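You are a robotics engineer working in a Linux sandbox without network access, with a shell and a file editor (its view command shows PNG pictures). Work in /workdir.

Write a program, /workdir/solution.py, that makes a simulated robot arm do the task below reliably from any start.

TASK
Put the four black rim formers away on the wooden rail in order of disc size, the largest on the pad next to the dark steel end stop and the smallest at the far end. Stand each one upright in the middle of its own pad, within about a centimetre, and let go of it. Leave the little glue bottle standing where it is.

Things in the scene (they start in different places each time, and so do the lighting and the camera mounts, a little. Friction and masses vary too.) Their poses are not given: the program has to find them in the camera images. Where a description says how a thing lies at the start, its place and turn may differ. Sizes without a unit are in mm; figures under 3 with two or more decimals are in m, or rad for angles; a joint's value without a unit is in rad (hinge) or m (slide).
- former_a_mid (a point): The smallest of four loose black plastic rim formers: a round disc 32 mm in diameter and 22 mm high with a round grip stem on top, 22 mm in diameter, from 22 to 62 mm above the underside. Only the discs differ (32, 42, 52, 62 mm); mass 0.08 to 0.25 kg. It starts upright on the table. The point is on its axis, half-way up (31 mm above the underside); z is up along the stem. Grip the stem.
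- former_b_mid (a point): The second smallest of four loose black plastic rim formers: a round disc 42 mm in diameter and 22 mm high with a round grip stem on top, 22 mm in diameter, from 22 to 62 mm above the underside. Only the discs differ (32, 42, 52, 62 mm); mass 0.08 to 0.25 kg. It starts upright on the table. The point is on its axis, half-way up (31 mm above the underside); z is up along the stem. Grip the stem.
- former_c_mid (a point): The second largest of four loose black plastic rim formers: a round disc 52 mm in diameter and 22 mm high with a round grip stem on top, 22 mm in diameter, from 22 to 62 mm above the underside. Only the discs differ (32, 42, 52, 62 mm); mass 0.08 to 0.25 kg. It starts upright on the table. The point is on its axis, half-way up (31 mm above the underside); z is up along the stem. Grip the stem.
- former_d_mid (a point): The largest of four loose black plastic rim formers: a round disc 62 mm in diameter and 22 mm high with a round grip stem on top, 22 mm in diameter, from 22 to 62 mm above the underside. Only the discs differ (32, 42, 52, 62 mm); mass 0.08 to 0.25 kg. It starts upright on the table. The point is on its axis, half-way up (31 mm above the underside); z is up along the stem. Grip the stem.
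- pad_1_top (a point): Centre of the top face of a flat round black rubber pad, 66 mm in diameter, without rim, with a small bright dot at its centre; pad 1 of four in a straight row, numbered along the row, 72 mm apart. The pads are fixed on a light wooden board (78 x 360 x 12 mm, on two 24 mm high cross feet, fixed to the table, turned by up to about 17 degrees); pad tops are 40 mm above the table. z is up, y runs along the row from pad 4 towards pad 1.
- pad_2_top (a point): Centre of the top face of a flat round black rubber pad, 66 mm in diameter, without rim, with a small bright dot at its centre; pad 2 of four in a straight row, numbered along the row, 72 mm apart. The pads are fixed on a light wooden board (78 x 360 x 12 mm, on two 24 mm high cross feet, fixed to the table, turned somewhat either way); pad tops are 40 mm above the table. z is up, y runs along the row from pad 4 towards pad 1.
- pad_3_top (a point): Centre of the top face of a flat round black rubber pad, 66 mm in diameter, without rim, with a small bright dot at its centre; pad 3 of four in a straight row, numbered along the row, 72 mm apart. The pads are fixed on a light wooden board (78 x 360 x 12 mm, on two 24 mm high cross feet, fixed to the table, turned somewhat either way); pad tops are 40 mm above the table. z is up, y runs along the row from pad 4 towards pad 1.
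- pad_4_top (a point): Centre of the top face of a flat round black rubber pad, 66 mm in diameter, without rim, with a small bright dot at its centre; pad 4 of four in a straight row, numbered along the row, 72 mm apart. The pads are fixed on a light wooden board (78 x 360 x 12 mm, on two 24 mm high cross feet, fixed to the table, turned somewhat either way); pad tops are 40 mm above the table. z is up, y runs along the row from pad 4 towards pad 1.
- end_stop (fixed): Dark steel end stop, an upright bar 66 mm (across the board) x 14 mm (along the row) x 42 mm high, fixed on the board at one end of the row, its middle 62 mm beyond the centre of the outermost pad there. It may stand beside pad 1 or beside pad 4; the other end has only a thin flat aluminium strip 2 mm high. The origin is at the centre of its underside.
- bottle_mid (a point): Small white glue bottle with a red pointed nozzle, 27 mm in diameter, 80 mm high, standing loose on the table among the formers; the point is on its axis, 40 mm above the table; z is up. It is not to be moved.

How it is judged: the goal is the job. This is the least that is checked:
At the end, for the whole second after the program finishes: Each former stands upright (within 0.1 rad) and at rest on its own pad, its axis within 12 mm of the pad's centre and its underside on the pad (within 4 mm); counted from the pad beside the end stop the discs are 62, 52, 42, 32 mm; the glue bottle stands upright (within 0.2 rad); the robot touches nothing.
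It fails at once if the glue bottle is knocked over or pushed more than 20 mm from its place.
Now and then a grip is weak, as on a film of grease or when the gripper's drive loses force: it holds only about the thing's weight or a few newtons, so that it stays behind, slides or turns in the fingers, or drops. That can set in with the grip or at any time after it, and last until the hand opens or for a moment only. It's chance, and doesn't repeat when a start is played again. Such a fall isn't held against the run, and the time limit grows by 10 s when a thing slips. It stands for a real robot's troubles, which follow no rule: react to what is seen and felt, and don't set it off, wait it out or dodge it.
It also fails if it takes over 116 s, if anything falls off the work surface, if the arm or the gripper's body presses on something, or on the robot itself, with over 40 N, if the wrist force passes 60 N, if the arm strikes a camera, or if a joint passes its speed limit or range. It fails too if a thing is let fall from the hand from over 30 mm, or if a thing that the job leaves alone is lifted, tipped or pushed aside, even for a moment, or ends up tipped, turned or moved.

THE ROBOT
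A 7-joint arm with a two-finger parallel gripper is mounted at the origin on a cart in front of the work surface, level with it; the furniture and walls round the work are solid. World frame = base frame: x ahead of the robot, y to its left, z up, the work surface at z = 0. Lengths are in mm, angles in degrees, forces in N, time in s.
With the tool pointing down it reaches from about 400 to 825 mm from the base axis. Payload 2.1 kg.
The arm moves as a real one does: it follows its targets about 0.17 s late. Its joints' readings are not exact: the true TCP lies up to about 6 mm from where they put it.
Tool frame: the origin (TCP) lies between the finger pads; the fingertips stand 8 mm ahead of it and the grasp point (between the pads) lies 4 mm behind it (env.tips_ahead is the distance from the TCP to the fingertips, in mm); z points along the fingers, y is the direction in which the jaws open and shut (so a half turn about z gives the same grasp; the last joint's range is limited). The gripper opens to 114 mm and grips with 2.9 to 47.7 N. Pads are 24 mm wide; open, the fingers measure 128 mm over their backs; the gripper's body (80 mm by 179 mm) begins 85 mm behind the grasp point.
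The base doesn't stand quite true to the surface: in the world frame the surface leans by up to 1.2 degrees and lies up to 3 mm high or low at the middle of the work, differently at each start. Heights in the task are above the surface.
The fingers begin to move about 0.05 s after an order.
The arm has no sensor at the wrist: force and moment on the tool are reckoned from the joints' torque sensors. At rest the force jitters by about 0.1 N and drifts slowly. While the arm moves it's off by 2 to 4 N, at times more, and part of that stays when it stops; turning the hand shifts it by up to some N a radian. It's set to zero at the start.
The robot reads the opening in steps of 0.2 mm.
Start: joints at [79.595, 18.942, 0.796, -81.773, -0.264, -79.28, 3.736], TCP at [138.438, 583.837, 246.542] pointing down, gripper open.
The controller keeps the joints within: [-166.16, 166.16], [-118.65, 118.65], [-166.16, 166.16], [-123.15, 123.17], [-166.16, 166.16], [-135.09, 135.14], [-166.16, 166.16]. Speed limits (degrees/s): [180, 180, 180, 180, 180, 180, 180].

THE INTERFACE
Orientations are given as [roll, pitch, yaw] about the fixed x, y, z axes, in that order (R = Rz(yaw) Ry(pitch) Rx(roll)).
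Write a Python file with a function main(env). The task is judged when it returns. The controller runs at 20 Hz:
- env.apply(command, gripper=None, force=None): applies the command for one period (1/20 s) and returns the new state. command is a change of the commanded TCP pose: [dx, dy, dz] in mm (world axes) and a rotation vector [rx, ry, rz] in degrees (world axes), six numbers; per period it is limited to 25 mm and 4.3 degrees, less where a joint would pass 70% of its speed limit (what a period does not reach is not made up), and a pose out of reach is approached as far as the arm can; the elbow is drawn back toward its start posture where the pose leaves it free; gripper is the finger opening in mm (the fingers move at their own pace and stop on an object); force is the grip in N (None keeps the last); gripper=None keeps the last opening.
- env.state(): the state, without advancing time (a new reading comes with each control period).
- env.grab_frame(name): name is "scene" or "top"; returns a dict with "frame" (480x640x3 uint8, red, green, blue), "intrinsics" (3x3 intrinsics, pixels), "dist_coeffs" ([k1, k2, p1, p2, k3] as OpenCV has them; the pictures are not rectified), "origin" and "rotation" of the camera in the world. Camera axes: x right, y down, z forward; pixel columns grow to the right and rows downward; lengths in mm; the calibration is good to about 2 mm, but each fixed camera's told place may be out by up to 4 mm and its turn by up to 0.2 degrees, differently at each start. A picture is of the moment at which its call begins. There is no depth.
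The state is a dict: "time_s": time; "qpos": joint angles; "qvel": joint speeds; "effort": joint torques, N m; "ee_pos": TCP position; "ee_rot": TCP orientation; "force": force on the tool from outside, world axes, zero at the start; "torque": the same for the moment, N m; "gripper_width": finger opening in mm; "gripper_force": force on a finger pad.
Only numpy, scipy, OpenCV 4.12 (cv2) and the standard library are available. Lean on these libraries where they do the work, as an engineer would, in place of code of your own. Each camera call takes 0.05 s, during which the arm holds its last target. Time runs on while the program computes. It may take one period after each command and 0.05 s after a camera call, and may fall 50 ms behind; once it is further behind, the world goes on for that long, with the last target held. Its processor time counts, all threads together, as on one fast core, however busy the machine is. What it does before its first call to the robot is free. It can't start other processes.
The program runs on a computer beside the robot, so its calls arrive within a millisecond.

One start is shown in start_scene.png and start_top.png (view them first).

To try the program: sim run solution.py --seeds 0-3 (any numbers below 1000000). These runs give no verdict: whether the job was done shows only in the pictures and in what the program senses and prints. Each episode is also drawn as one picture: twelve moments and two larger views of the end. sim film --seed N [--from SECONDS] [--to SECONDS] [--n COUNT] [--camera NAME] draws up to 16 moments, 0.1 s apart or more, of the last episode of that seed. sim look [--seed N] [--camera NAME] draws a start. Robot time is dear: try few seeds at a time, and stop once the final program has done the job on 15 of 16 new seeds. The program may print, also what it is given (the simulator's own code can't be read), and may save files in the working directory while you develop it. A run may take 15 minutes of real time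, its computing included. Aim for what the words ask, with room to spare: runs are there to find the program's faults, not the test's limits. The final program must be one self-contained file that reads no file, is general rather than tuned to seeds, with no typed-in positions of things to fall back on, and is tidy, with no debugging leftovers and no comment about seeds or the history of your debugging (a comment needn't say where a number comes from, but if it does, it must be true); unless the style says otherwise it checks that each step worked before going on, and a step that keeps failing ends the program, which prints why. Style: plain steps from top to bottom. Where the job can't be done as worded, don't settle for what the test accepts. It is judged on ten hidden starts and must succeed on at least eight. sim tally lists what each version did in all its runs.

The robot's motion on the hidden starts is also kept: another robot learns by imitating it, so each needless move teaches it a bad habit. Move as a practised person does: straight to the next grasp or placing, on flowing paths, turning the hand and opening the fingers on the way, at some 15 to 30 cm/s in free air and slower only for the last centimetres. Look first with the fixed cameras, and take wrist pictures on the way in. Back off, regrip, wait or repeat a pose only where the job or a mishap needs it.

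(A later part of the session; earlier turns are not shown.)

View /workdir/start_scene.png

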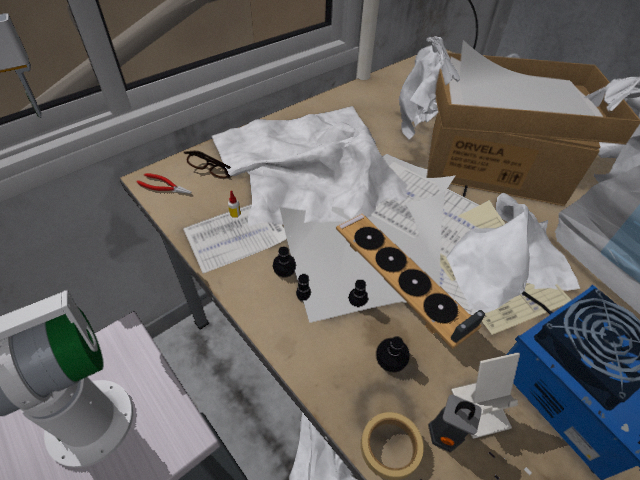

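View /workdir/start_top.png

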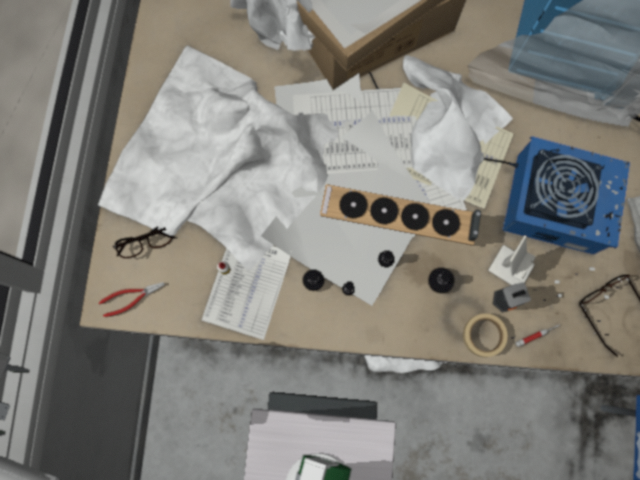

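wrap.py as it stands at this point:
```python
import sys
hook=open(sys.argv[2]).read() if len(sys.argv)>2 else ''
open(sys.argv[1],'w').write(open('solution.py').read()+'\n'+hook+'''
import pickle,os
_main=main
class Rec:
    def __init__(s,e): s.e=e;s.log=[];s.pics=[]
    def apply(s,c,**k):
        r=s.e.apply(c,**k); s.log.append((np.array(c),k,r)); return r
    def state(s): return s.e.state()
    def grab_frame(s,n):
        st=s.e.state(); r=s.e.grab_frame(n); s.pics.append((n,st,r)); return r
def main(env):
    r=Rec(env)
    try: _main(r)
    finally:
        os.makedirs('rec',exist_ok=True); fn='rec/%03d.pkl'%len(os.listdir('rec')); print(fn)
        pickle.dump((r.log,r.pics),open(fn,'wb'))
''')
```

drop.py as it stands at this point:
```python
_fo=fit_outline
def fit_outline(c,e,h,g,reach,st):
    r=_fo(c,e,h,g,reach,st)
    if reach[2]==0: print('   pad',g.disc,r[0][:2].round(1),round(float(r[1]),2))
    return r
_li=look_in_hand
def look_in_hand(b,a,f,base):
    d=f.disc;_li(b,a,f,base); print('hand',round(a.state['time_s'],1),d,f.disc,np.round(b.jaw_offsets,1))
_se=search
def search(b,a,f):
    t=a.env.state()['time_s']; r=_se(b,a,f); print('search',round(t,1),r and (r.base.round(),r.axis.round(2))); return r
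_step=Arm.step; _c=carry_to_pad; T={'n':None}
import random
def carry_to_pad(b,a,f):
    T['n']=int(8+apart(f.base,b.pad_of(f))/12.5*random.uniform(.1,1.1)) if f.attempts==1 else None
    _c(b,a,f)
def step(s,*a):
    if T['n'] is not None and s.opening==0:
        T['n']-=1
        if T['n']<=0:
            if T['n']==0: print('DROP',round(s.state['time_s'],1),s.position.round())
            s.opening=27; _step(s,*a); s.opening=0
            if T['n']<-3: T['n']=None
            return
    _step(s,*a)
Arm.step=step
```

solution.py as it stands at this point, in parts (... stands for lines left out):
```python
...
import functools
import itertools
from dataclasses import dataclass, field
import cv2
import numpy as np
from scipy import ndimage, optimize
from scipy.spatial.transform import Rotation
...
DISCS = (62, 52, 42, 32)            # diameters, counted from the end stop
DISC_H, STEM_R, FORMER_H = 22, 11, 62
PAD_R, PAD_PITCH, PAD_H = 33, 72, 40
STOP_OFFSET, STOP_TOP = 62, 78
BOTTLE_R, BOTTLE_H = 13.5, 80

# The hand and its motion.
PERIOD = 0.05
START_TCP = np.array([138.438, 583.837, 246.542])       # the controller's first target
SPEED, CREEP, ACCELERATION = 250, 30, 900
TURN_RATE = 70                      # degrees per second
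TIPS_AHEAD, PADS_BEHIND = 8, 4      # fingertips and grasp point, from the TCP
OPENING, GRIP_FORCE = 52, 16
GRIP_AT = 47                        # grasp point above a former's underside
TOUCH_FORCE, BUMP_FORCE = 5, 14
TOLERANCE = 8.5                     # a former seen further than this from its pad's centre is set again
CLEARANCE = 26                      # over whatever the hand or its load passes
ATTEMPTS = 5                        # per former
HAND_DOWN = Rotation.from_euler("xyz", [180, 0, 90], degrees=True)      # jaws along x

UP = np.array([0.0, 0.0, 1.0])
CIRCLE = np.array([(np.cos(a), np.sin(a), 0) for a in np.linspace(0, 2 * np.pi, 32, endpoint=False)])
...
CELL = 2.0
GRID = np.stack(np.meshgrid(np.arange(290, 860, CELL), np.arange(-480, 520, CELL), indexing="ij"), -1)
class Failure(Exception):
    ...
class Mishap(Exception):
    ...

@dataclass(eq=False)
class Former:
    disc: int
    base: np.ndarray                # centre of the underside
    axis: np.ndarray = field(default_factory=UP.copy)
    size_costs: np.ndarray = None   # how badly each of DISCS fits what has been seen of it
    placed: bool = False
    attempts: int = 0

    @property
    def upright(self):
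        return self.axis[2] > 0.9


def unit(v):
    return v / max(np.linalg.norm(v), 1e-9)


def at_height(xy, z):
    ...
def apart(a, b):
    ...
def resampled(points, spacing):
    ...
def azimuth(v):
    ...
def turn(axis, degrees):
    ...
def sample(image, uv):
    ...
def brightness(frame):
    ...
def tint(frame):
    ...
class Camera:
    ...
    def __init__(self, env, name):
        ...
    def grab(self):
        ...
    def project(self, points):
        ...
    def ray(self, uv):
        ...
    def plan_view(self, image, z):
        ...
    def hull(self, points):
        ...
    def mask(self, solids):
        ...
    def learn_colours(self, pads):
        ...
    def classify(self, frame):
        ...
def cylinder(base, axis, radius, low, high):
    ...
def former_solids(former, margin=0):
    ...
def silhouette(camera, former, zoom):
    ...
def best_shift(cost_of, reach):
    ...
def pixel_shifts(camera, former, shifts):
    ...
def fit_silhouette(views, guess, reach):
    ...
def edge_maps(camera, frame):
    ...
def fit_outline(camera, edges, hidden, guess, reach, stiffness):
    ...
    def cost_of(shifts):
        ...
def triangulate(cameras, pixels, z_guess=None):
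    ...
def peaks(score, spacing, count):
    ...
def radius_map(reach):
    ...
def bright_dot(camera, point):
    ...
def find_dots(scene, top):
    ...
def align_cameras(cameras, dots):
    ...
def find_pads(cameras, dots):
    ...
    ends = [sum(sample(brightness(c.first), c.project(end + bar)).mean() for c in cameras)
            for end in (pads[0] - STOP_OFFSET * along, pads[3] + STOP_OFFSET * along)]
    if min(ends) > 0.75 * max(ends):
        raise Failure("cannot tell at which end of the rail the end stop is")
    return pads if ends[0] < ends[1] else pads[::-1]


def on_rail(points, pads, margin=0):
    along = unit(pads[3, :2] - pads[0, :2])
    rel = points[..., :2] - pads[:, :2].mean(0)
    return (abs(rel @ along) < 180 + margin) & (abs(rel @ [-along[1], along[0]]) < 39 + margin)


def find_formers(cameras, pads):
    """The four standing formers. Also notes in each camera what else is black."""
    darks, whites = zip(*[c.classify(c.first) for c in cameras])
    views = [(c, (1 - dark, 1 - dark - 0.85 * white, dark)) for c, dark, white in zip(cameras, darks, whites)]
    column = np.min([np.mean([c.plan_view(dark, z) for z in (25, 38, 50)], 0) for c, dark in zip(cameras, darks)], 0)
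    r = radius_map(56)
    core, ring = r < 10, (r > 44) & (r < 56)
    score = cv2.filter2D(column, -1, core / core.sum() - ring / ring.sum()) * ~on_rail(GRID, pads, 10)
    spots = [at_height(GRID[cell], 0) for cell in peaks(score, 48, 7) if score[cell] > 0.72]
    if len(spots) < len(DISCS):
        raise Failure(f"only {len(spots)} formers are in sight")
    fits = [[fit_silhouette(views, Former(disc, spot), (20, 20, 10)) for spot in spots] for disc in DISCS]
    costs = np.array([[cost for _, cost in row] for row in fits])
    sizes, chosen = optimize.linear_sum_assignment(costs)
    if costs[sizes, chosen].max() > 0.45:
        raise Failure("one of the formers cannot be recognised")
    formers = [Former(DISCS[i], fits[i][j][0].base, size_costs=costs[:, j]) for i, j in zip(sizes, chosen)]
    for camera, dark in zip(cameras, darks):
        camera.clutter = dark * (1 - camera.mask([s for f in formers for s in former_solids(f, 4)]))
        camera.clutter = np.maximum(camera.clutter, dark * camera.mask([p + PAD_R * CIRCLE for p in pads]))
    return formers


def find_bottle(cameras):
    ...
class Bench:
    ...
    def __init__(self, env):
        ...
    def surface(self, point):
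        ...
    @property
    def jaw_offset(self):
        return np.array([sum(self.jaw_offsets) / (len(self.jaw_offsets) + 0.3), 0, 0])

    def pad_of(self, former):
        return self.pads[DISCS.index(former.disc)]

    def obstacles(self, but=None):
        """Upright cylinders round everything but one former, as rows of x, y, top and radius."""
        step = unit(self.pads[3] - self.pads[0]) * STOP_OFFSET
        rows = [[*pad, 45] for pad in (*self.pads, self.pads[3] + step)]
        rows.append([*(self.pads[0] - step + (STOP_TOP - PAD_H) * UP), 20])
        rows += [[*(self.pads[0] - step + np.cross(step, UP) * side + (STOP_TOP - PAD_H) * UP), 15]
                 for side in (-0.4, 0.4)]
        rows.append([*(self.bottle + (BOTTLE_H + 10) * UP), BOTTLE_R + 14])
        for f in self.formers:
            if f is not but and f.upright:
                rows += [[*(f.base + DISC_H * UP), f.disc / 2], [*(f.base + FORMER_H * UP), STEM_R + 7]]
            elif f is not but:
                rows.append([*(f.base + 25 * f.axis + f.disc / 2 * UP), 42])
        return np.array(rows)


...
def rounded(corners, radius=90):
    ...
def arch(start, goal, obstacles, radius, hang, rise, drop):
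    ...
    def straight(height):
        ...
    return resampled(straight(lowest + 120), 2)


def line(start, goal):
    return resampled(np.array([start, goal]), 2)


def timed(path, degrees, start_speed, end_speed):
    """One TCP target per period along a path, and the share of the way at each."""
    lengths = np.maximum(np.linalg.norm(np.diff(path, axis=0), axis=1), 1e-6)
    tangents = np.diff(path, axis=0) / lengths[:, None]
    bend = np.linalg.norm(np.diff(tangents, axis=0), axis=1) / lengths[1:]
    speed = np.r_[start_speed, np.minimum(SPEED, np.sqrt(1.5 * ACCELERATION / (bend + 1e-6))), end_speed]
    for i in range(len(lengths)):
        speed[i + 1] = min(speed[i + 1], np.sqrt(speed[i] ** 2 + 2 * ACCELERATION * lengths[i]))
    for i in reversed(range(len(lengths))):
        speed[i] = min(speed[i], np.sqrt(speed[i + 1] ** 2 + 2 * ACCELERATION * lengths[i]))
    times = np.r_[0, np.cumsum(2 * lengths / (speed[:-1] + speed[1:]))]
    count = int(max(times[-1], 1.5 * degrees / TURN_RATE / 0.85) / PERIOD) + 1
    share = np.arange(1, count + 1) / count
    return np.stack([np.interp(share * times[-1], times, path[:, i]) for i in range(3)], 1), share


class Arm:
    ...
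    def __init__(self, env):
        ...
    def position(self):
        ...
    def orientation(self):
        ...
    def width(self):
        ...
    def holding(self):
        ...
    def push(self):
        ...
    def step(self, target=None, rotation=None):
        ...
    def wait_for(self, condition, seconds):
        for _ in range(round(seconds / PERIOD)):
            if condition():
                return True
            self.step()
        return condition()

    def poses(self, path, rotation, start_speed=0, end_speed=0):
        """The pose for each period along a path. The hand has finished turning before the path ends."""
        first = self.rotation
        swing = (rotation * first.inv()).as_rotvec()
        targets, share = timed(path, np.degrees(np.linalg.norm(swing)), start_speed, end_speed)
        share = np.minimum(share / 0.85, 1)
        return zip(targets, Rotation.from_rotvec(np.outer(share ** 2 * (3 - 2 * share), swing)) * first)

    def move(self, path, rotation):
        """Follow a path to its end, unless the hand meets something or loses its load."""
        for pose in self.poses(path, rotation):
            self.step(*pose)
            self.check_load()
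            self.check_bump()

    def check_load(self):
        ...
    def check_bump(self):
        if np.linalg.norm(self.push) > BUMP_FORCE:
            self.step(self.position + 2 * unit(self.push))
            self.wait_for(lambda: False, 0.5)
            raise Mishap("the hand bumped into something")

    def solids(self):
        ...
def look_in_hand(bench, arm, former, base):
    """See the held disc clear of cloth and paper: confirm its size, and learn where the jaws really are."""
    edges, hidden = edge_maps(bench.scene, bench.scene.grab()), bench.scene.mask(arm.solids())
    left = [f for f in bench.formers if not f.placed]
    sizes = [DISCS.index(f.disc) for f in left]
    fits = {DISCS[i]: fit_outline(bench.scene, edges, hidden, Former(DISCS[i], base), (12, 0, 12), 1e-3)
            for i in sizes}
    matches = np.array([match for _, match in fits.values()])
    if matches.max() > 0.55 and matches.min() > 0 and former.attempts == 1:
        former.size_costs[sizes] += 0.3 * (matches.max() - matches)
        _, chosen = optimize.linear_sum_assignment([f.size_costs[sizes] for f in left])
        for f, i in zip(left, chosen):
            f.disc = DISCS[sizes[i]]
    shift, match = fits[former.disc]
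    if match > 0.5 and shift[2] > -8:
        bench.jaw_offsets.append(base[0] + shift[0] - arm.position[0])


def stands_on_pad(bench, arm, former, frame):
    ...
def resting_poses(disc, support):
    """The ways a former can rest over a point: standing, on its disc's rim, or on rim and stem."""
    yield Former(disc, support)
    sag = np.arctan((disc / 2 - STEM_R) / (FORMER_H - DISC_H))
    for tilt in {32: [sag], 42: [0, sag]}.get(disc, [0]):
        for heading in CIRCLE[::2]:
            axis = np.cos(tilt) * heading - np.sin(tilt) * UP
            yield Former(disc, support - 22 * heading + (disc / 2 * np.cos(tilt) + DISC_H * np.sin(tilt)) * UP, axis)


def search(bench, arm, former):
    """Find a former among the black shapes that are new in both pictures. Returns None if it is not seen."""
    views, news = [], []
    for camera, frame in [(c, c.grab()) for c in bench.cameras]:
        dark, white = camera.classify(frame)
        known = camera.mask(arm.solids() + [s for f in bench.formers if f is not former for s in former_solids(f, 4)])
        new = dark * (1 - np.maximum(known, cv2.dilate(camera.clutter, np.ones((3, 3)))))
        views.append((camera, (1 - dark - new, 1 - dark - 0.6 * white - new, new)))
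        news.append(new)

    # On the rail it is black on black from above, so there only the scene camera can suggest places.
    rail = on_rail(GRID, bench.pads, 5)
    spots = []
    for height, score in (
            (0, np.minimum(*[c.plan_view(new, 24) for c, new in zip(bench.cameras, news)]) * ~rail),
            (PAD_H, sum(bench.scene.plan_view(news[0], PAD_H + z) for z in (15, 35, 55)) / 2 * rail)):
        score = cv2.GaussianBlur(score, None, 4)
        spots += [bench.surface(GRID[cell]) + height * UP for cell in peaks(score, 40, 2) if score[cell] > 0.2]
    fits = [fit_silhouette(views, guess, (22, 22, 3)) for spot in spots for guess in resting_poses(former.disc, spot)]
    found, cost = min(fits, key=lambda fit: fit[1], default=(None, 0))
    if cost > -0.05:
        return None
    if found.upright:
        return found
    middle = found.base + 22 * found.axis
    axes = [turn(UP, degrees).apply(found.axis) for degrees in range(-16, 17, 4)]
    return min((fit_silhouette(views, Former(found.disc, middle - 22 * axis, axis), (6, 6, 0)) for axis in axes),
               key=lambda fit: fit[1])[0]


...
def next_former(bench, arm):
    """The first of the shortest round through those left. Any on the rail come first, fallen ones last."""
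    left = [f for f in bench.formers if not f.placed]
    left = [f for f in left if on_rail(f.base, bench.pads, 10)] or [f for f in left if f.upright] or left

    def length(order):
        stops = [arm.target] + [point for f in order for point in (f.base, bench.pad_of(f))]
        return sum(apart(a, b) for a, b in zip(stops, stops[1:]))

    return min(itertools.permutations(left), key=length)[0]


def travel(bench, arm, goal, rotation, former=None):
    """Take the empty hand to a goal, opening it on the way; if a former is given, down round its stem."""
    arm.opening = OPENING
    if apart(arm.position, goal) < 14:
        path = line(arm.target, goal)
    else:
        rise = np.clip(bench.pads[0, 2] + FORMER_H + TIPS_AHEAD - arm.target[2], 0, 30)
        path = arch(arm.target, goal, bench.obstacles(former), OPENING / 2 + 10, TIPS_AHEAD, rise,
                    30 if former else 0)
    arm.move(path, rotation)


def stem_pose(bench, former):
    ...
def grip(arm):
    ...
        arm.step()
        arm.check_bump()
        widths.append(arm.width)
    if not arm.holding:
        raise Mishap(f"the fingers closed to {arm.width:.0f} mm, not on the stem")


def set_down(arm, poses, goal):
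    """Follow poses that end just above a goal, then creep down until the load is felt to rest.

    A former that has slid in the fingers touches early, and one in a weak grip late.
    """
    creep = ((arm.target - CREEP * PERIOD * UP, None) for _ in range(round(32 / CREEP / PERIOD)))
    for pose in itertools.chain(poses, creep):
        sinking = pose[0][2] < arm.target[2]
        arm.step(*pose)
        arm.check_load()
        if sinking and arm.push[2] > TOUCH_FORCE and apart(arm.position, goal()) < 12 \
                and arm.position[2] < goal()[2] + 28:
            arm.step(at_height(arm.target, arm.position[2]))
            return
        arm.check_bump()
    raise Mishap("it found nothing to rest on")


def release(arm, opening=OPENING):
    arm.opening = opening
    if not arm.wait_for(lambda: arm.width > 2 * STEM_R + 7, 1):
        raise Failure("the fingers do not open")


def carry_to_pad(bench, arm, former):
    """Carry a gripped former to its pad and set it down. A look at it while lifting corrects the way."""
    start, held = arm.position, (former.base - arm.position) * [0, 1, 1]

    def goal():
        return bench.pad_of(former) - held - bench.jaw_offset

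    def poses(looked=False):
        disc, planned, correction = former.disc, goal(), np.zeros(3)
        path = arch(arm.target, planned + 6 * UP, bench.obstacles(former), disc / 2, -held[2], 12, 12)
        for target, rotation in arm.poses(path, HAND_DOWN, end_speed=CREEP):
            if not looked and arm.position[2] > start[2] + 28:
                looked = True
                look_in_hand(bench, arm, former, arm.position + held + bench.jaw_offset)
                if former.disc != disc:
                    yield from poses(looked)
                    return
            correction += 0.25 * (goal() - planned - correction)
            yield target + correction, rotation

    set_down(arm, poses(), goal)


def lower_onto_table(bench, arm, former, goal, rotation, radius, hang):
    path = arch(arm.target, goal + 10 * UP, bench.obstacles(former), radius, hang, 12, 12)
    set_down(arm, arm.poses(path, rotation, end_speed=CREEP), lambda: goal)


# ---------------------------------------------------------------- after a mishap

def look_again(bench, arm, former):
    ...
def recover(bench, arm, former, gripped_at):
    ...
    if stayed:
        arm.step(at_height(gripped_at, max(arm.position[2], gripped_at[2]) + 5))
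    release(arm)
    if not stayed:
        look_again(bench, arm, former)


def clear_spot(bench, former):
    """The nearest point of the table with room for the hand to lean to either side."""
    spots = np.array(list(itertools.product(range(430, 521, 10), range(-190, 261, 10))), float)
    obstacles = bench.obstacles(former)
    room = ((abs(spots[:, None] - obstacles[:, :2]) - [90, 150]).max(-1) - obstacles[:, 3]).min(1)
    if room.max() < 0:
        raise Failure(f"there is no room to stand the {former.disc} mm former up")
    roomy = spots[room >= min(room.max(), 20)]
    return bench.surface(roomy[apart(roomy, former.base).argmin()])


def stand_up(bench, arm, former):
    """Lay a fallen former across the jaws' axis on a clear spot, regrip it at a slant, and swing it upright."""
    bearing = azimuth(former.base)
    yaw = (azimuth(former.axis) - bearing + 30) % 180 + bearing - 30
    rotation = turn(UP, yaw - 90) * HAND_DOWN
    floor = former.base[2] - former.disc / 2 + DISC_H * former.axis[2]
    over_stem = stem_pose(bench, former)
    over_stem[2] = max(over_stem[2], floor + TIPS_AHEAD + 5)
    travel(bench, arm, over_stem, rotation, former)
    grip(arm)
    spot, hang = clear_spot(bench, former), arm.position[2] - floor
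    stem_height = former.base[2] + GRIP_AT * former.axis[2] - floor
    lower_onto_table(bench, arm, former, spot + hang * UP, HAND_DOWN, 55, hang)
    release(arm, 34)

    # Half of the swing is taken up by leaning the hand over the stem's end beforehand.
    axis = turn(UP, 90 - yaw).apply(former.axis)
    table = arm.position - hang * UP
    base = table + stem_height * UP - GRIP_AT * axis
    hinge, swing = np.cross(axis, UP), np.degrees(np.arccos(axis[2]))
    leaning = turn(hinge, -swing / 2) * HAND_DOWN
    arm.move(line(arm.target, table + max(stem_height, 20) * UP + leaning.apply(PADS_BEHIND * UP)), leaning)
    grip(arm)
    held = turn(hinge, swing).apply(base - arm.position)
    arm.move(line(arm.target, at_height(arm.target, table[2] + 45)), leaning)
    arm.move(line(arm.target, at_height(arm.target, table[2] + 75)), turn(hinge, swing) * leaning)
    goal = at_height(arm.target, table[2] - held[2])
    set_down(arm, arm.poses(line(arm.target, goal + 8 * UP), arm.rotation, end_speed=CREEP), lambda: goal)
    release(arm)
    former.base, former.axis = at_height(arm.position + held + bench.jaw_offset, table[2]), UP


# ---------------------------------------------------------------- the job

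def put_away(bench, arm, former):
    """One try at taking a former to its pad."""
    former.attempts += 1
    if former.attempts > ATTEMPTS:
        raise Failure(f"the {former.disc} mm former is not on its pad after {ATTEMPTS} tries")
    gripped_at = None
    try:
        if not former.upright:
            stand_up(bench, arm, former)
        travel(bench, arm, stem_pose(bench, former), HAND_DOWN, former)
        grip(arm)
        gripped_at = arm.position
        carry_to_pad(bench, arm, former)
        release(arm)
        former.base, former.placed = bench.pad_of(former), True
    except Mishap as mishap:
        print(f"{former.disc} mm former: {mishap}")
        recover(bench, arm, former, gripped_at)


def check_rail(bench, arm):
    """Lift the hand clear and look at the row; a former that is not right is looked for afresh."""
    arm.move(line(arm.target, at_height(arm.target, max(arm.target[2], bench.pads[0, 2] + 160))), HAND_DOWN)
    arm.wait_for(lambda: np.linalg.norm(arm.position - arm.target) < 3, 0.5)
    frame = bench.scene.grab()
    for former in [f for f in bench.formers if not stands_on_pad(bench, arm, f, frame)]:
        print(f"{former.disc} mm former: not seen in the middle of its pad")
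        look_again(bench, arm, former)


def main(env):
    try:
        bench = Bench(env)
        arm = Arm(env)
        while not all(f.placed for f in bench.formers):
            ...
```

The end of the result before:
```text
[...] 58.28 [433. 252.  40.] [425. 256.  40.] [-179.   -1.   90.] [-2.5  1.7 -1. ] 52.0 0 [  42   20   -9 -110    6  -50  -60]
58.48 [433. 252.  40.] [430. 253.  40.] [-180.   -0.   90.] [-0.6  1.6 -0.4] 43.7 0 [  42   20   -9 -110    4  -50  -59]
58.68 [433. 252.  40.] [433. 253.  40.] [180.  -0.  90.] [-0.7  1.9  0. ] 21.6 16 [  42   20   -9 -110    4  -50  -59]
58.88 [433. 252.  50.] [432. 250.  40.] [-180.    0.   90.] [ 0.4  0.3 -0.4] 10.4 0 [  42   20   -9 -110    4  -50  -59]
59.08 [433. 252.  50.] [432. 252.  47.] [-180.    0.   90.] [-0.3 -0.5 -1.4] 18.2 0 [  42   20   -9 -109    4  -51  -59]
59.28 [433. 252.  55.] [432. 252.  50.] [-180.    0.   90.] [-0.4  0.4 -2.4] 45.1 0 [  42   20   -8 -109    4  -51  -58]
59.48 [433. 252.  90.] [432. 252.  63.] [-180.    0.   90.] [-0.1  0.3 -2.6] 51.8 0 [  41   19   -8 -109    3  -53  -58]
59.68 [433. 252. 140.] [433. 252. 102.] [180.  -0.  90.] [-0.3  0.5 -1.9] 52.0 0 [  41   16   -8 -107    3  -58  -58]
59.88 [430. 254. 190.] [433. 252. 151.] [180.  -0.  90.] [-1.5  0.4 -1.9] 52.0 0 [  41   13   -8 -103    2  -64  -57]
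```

```bash
cd /workdir; python3 - <<'E'
import pickle,numpy as np
for fn in range(8):
    log,_=pickle.load(open('rec/%03d.pkl'%fn,'rb'))
    G=np.array([(l[2]['gripper_force'],l[2]['gripper_width'],l[1]['gripper']) for l in log],float)
    m=(G[:,2]==0)&(G[:,1]<22.3); idx=np.where(m)[0]
    print(fn,[ (np.percentile(G[s[1:],0],[0,50,100]).round(1).tolist(), np.percentile(G[s[1:],1],[0,100]).round(1).tolist()) for s in np.split(idx,np.where(np.diff(idx)>1)[0]+1)])
E
python3 - <<'E'
s=open('/workdir/solution.py').read()
def rep(a,b):
    global s
    assert s.count(a)==1,(a,s.count(a)); s=s.replace(a,b)
rep("    for tilt in {32: [sag], 42: [0, sag]}.get(disc, [0]):\n        for heading in CIRCLE[::2]:\n            axis = np.cos(tilt) * heading - np.sin(tilt) * UP\n            yield Former(disc, support - 22 * heading + (disc / 2 * np.cos(tilt) + DISC_H * np.sin(tilt)) * UP, axis)",
"    for tilt, heading in itertools.product((0, sag), CIRCLE[::2]):\n        axis = np.cos(tilt) * heading - np.sin(tilt) * UP\n        yield Former(disc, support + disc / 2 * np.cos(tilt) * UP - DISC_H * axis, axis)")
rep("    placed: bool = False\n","    confirmed: bool = False         # no look at it in the hand is due any more\n    placed: bool = False\n")
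rep("matches.min() > 0 and former.attempts == 1:","matches.min() > 0:")
rep("    def poses(looked=False):","    def poses():")
rep("""            if not looked and arm.position[2] > start[2] + 28:
                looked = True
""","""            if not former.confirmed and arm.position[2] > start[2] + 28:
                former.confirmed = True
""")
rep("yield from poses(looked)","yield from poses()")
# slow final descent
rep("def timed(path, degrees, start_speed, end_speed):\n    \"\"\"One TCP target per period along a path, and the share of the way at each.\"\"\"","def timed(path, degrees, end_speed, slow_end):\n    \"\"\"One TCP target per period along a path, and the share of the time at each.\"\"\"")
rep("    speed = np.r_[start_speed, np.minimum(SPEED, np.sqrt(1.5 * ACCELERATION / (bend + 1e-6))), end_speed]\n","    limit = np.where(np.cumsum(lengths[:0:-1])[::-1] < slow_end, 2 * CREEP, SPEED)\n    speed = np.r_[0, np.minimum(limit, np.sqrt(1.5 * ACCELERATION / (bend + 1e-6))), end_speed]\n")
rep("def poses(self, path, rotation, start_speed=0, end_speed=0):","def poses(self, path, rotation, end_speed=0, slow_end=0):")
rep("swing)), start_speed, end_speed)","swing)), end_speed, slow_end)")
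rep("def move(self, path, rotation):","def move(self, path, rotation, slow_end=0):")
rep("for pose in self.poses(path, rotation):","for pose in self.poses(path, rotation, slow_end=slow_end):")
rep("            self.step(self.position + 2 * unit(self.push))\n            self.wait_for(lambda: False, 0.5)\n","            retreat = self.position + 4 * unit(self.push)\n            for _ in range(10):\n                self.step(retreat)\n")
a=s.index("def travel("); b=s.index("def set_down")
s=s[:a]+'''def travel(bench, arm, goal, rotation, former=None, opening=OPENING):
    """Take the empty hand to a goal, opening it on the way; if a former is given, down round it."""
    fallen = former is not None and not former.upright
    arm.opening = max(opening, arm.opening or 0) if arm.target[2] < bench.pads[0, 2] + FORMER_H else opening
    if apart(arm.position, goal) < 14 and not fallen:
        arm.move(line(arm.target, goal), rotation)
        return
    rise = np.clip(bench.pads[0, 2] + FORMER_H + TIPS_AHEAD - arm.target[2], 0, 30)
    drop = 70 if fallen else 30 if former else 0
    path = arch(arm.target, goal, bench.obstacles(former), opening / 2 + 10, TIPS_AHEAD, rise, drop)
    arm.move(path, rotation, slow_end=drop if fallen else 0)


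def grip(arm, width=2 * STEM_R):
    """Close the fingers as the arm settles, and check that they stop at the expected width."""
    arm.wait_for(lambda: np.linalg.norm(arm.position - arm.target) < 8, 0.5)
    arm.opening, widths = 0, []
    while len(widths) < 4 or widths[-2] - widths[-1] > 0.5:
        arm.step()
        arm.check_bump()
        widths.append(arm.width)
    if abs(arm.width - width) > 0.15 * width + 1:
        raise Mishap(f"the fingers closed to {arm.width:.0f} mm instead of {width} mm")


'''+s[b:]
rep("    arm.opening = max(opening, arm.opening or 0) if arm.target[2] < bench.pads[0, 2] + FORMER_H else opening\n    if apart(arm.position, goal) < 14 and not fallen:\n","    if apart(arm.position, goal) < 14 and not fallen:\n")
rep("    arm.move(path, rotation, slow_end=drop if fallen else 0)","    arm.move(path, rotation, slow_end=drop if fallen else 0, opening=opening)")
rep("        arm.move(line(arm.target, goal), rotation)\n        return","        arm.move(line(arm.target, goal), rotation, opening=opening)\n        return")
rep('''def move(self, path, rotation, slow_end=0):
        """Follow a path to its end, unless the hand meets something or loses its load."""
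        for pose in self.poses(path, rotation, slow_end=slow_end):
''','''def move(self, path, rotation, slow_end=0, opening=None):
        """Follow a path to its end, unless the hand meets something or loses its load.

        An opening is set on the way; the fingers narrow only once they have left the start behind.
        """
        for pose in self.poses(path, rotation, slow_end=slow_end):
            if opening and (opening > self.width or np.linalg.norm(self.position - path[0]) > 35):
                self.opening = opening
''')
rep('''def release(arm, opening=OPENING):
    arm.opening = opening
    if not arm.wait_for(lambda: arm.width > 2 * STEM_R + 7, 1):''','''def release(arm, gap=OPENING - 2 * STEM_R):
    held = max(arm.width, 2 * STEM_R)
    arm.opening = min(held + gap, 110)
    if not arm.wait_for(lambda: arm.width > min(held + 7, 105), 1):''')
a=s.index("def clear_spot(");b=s.index("# ---------------------------------------------------------------- the job")
s=s[:a]+'''def clear_spot(bench, former):
    """The nearest point of the table with room for the hand to lean to either side, and the hand's heading."""
    obstacles, spots = bench.obstacles(former), []
    for bearing, reach in itertools.product(range(-22, 33, 2), range(430, 561, 10)):
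        heading = turn(UP, bearing)
        rel = heading.inv().apply(obstacles[:, :3])[:, :2] - [reach, 0]
        room = ((abs(rel) - [90, 150]).max(1) - obstacles[:, 3]).min()
        spot = heading.apply([reach, 0, 0])
        spots.append((min(room, 20), -apart(spot, former.base), spot, heading))
    room, _, spot, heading = max(spots, key=lambda s: s[:2])
    if room < 0:
        raise Failure(f"there is no room to stand the {former.disc} mm former up")
    return bench.surface(spot), heading * HAND_DOWN


def fallen_grip(bench, former):
    """A grip from above that leaves room for the fingers: by the stem if possible, else by the disc or the ends.

    Returns the grasp point's distance from the underside, the width, and the direction of the jaws.
    """
    heading = unit(former.axis * [1, 1, 0])
    across = np.cross(UP, heading)
    grips = [(GRIP_AT, 2 * STEM_R, across), (DISC_H / 2, former.disc, across), (FORMER_H / 2, FORMER_H, heading)]
    things = np.array([row for row in bench.obstacles(former, rail=False) if row[2] > former.floor + 10])

    def room(option):
        along, width, jaws = option
        fingers = np.array([former.base + along * former.axis + side * (width / 2 + out) * jaws
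                            + wide * np.cross(UP, jaws)
                            for side in (-1, 1) for out in (0, FALLEN_GAP / 2 + 8) for wide in (-12, 0, 12)])
        gaps = [(apart(fingers[:, None], things) - things[:, 3]).min()]
        if former.floor < bench.pads[0, 2] - 15:
            gaps.append(off_rail(fingers, bench.pads).min())
        return min(*gaps, 5)

    return max(grips, key=room)


def lay_in_the_clear(bench, arm, former):
    """Move a fallen former to a clear spot. Returns whether the fingers still stand round its stem."""
    along, width, jaws = fallen_grip(bench, former)
    bearing = azimuth(former.base)
    rotation = turn(UP, (azimuth(jaws) - bearing + 120) % 180 - 120 + bearing) * HAND_DOWN
    over = former.base + along * former.axis - PADS_BEHIND * UP - bench.jaw_offset
    over[2] = max(over[2], former.floor + TIPS_AHEAD + 4)
    travel(bench, arm, over, rotation, former, width + FALLEN_GAP)
    grip(arm, width)
    (spot, heading), hang = clear_spot(bench, former), arm.position[2] - former.floor
    height = former.base[2] - former.floor
    lower_onto_table(bench, arm, former, spot + hang * UP, heading, 55, hang, rise=50)
    release(arm, 12)
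    former.axis = (heading * rotation.inv()).apply(former.axis)
    former.base = at_height(arm.position + bench.jaw_offset - along * former.axis, arm.position[2] - hang + height)
    return width == 2 * STEM_R


def stand_up(bench, arm, former):
    """Regrip a lying former with the hand leaning over the stem's end, and swing it upright."""
    floor, hinge = former.floor, np.cross(former.axis, UP)
    swing = np.degrees(np.arccos(former.axis[2]))
    leaning = turn(hinge, -swing / 2) * arm.rotation
    stem = former.base + GRIP_AT * former.axis - bench.jaw_offset
    stem[2] = max(stem[2], floor + 20)      # the corners of slanting fingers reach 17 mm down
    arm.move(line(arm.target, stem + leaning.apply(PADS_BEHIND * UP)), leaning)
    grip(arm)
    held = turn(hinge, swing).apply(former.base - bench.jaw_offset - arm.position)
    arm.move(line(arm.target, at_height(arm.target, floor + 45)), leaning)
    arm.move(line(arm.target, at_height(arm.target, floor + 75)), turn(hinge, swing) * leaning)
    goal = at_height(arm.target, floor - held[2])
    set_down(arm, arm.poses(line(arm.target, goal + 8 * UP), arm.rotation, end_speed=CREEP), lambda: goal)
    release(arm)
    former.base, former.axis, former.confirmed = arm.position + held + bench.jaw_offset, UP, True


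'''+s[b:]
rep('''            stand_up(bench, arm, former)
        travel(bench, arm, stem_pose(bench, former), HAND_DOWN, former)
''','''            if not lay_in_the_clear(bench, arm, former):
                raise Mishap("it lay too close to something to be taken by the stem")
            stand_up(bench, arm, former)
        travel(bench, arm, former.base + (GRIP_AT - PADS_BEHIND) * UP - bench.jaw_offset, HAND_DOWN, former)
''')
rep('''def lower_onto_table(bench, arm, former, goal, rotation, radius, hang):
    path = arch(arm.target, goal + 10 * UP, bench.obstacles(former), radius, hang, 12, 12)''','''def lower_onto_table(bench, arm, former, goal, rotation, radius, hang, rise=12):
    path = arch(arm.target, goal + 10 * UP, bench.obstacles(former), radius, hang, rise, 12)''')
rep('''        return self.axis[2] > 0.9
''','''        return self.axis[2] > 0.9

    @property
    def floor(self):
        """Height of what a lying former rests on."""
        return self.base[2] + DISC_H * self.axis[2] - self.disc / 2 * np.hypot(*self.axis[:2])
''')
rep("OPENING, GRIP_FORCE = 52, 16","OPENING, GRIP_FORCE = 52, 16\nFALLEN_GAP = 18                     # by how much the opening exceeds the grip on a fallen former")
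a=s.index("def on_rail(");b=s.index("def find_formers")
s=s[:a]+'''def off_rail(points, pads):
    """How far points lie outside the board, seen from above; negative over it."""
    along = unit(pads[3, :2] - pads[0, :2])
    rel = points[..., :2] - pads[:, :2].mean(0)
    return np.maximum(abs(rel @ along) - 180, abs(rel @ [-along[1], along[0]]) - 39)


'''+s[b:]
rep("~on_rail(GRID, pads, 10)","(off_rail(GRID, pads) > 10)")
rep("on_rail(GRID, bench.pads, 5)","off_rail(GRID, bench.pads) < 5")
rep("if on_rail(f.base, bench.pads, 10)]","if off_rail(f.base, bench.pads) < 0]")
rep("def obstacles(self, but=None):","def obstacles(self, but=None, rail=True):")
rep("rows = [[*pad, 45] for pad in (*self.pads, self.pads[3] + step)]","rows = [[*pad, 45] for pad in (*self.pads, self.pads[3] + step) if rail]")
open('/workdir/solution.py','w').write(s)
E
cd /workdir; sed -i "s/if f.attempts==1 else None/if f.attempts==1 and T.setdefault('k',0)<2 and f.disc in T.setdefault('d',random.sample(DISCS,2)) else None/" drop.py
cat >> trace.py <<'E'
_fg=fallen_grip
def fallen_grip(b,f):
    r=_fg(b,f); print('grip',r[:2]); return r
_su=stand_up
def stand_up(b,a,f):
    _su(b,a,f); print('stood',round(a.state['time_s'],1),f.base.round())
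E
sed -n '/^_step=/,$p' drop.py > d0.py; cat trace.py d0.py > drop.py
python3 wrap.py dev.py drop.py && sim run dev.py --seeds 7-10
```

```text
seed 7: ran (85.84 s, 2.59 s of it while the program computed)
  peaks (forces smoothed over 0.04 s; joint_speed as a share of its limit): {'wrist_N': 23.76, 'joint_speed': 0.56}
  printed:
    hand 3.9 52 52 [1.4]
    hand 8.6 42 42 [1.4 1.1]
    hand 13.3 62 62 [1.4 1.1 0.5]
    DROP 14.0 [586.  15. 122.]
    62 mm former: it slipped out of the fingers
       pad 62 [-15.  -10.7] 0.38
    search 17.5 (array([610.,  12.,  38.]), array([-0.89,  0.  , -0.45]))
    hand 20.4 32 32 [ 1.4  1.1  0.5 -1.1]
    DROP 21.4 [558. -19. 137.]
    32 mm former: it slipped out of the fingers
       pad 32 [-6.  -1.7] 0.03
    search 24.6 (array([569., -91.,  17.]), array([-0.14, -0.98, -0.12]))
    grip (47, 22)
    62 mm former: the hand bumped into something
       pad 62 [-15.  -10.7] 0.38
    search 30.5 (array([616.,   7.,  36.]), array([-0.71,  0.54, -0.45]))
    grip (47, 22)
    62 mm former: the hand bumped into something
       pad 62 [-15.  -10.7] 0.38
    search 41.0 (array([498.,  63.,  39.]), array([-0.12,  0.89, -0.45]))
    grip (47, 22)
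    62 mm former: the hand bumped into something
       pad 62 [-15.  -10.7] 0.38
    search 50.4 (array([481.,  43.,  37.]), array([-0.12,  0.89, -0.45]))
    grip (47, 22)
    stood 61.6 [474.  81.   3.]
    grip (47, 22)
    stood 76.5 [494.  15.  -4.]
       pad 62 [ 2.1 12. ] 0.38
       pad 52 [1.3 2.1] 0.68
       pad 42 [3.  0.9] 0.7
       pad 32 [2.1 8.1] 0.72
    62 mm former: not seen in the middle of its pad
       pad 62 [ 2.1 12. ] 0.38
    search 84.1 (array([679.,  -7.,  43.]), array([0., 0., 1.]))
    Stopped: the 62 mm former is not on its pad after 5 tries.
    rec/014.pkl
seed 8: ran (69.38 s, 1.88 s of it while the program computed)
  peaks (forces smoothed over 0.04 s; joint_speed as a share of its limit): {'wrist_N': 27.83, 'joint_speed': 0.62}
  printed:
    hand 3.4 32 32 [-0.6]
    DROP 4.0 [425. 196. 122.]
    32 mm former: it slipped out of the fingers
       pad 32 [-6.9 -5.1] 0.05
    search 6.9 (array([485., 141.,  21.]), array([ 0.85, -0.5 , -0.12]))
    hand 10.1 62 62 [-0.6 -0.4]
    DROP 10.1 [455.  70.  81.]
    62 mm former: it slipped out of the fingers
       pad 62 [-12.  -12.9] 0.37
    search 13.1 (array([489., 100.,   1.]), array([0., 0., 1.]))
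    hand 20.5 42 42 [-0.6 -0.4  1. ]
    hand 24.6 52 52 [-0.6 -0.4  1.   4. ]
    grip (47, 22)
    32 mm former: the hand bumped into something
       pad 32 [-6. -6.] 0.05
    search 32.1 (array([519., 182.,  17.]), array([ 0.66, -0.75,  0.  ]))
    grip (11.0, 32)
    32 mm former: it lay too close to something to be taken by the stem
       pad 32 [-6. -6.] 0.05
    search 40.5 (array([416., 163.,  15.]), array([ 0.25, -0.96, -0.12]))
    grip (47, 22)
    32 mm former: the hand bumped into something
       pad 32 [-6. -6.] 0.05
    search 51.5 (array([398., 199.,  17.]), array([ 0.38, -0.92, -0.12]))
    grip (47, 22)
    stood 62.3 [394. 188.  -1.]
       pad 62 [0. 0.] 0.66
       pad 52 [ 0.9 -2.1] 0.7
       pad 42 [1.7 0.9] 0.65
       pad 32 [0.  7.7] 0.72
    All four formers stand on their pads.
    rec/012.pkl
seed 9: ran (55.33 s, 1.88 s of it while the program computed)
  peaks (forces smoothed over 0.04 s; joint_speed as a share of its limit): {'wrist_N': 28.83, 'joint_speed': 0.45}
  printed:
    hand 3.8 52 52 [0.6]
    DROP 4.2 [462. 159. 118.]
    52 mm former: it slipped out of the fingers
       pad 52 [-8.1 -5.1] 0.29
    search 7.2 (array([565., 129.,   3.]), array([0., 0., 1.]))
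    hand 9.9 62 62 [ 0.6 -2.1]
    hand 15.4 42 42 [ 0.6 -2.1  1.9]
    hand 19.9 32 32 [ 0.6 -2.1  1.9  1. ]
    DROP 20.3 [534.  50. 119.]
    32 mm former: it slipped out of the fingers
       pad 32 [ 5.1 -6. ] 0.03
    search 23.7 (array([555.,  56.,  -2.]), array([0., 0., 1.]))
    52 mm former: the hand bumped into something
    52 mm former: the hand bumped into something
       pad 52 [-8.1 -5.1] 0.29
    search 34.6 (array([541., 126.,  32.]), array([ 0.93, -0.07, -0.35]))
    grip (11.0, 52)
    52 mm former: it lay too close to something to be taken by the stem
       pad 52 [-8.1 -5.1] 0.29
    search 44.2 (array([471.,  97.,  31.]), array([-0.07,  0.93, -0.35]))
    grip (47, 22)
    52 mm former: the hand bumped into something
       pad 52 [-8.1 -5.1] 0.29
    search 53.6 (array([481.,  58.,  30.]), array([-0.13,  0.93, -0.35]))
    Stopped: the 52 mm former is not on its pad after 5 tries.
    rec/011.pkl
seed 10: ran (71.93 s, 2.28 s of it while the program computed)
  peaks (forces smoothed over 0.04 s; joint_speed as a share of its limit): {'wrist_N': 18.57, 'joint_speed': 0.57}
  printed:
    hand 3.5 32 32 [-0.6]
    DROP 4.7 [601. 115. 122.]
    hand 7.8 42 42 [-0.6  1.6]
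    DROP 8.2 [494.  70. 123.]
    42 mm former: it slipped out of the fingers
       pad 42 [-13.7  15. ] 0.45
    search 11.4 (array([550., 106.,  29.]), array([ 0.64,  0.73, -0.24]))
    62 mm former: it slipped out of the fingers
    hand 16.9 62 62 [-0.6  1.6  2.4]
    hand 20.6 52 52 [-0.6  1.6  2.4  3.6]
    grip (11.0, 42)
    42 mm former: it lay too close to something to be taken by the stem
       pad 42 [-11.1  17.6] 0.46
    search 31.1 (array([431., 220.,  28.]), array([-0.37,  0.9 , -0.24]))
    grip (47, 22)
    42 mm former: the hand bumped into something
       pad 42 [-13.7  15. ] 0.45
    search 40.2 (array([447., 185.,  28.]), array([-0.37,  0.9 , -0.24]))
    grip (47, 22)
    42 mm former: the hand bumped into something
       pad 42 [-13.7  15. ] 0.45
    search 49.4 (array([446., 184.,  31.]), array([-0.37,  0.9 , -0.24]))
    grip (47, 22)
    stood 59.6 [428. 224.  12.]
       pad 62 [ 1.3 -0.9] 0.67
       pad 52 [ 0.  -0.9] 0.67
       pad 42 [ 0.9 10.7] 0.68
       pad 32 [-12.    0.9] 0.16
    42 mm former: not seen in the middle of its pad
       pad 42 [ 0.  10.3] 0.67
    search 66.9 (array([617.,  22.,  44.]), array([0., 0., 1.]))
    32 mm former: not seen in the middle of its pad
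       pad 32 [0.  3.9] 0.01
    search 69.2 None
       pad 32 [0.  3.9] 0.01
    search 70.3 None
    Stopped: the 32 mm former is nowhere to be seen.
    rec/013.pkl
seed 7 drawn, picture: /workdir/pics/film_28_7.png
seed 8 drawn, picture: /workdir/pics/film_28_8.png
seed 9 drawn, picture: /workdir/pics/film_28_9.png
seed 10 drawn, picture: /workdir/pics/film_28_10.png
4 run
Traceback (most recent call last):
  File "<stdin>", line 4, in <module>
KeyError: 'gripper'
```

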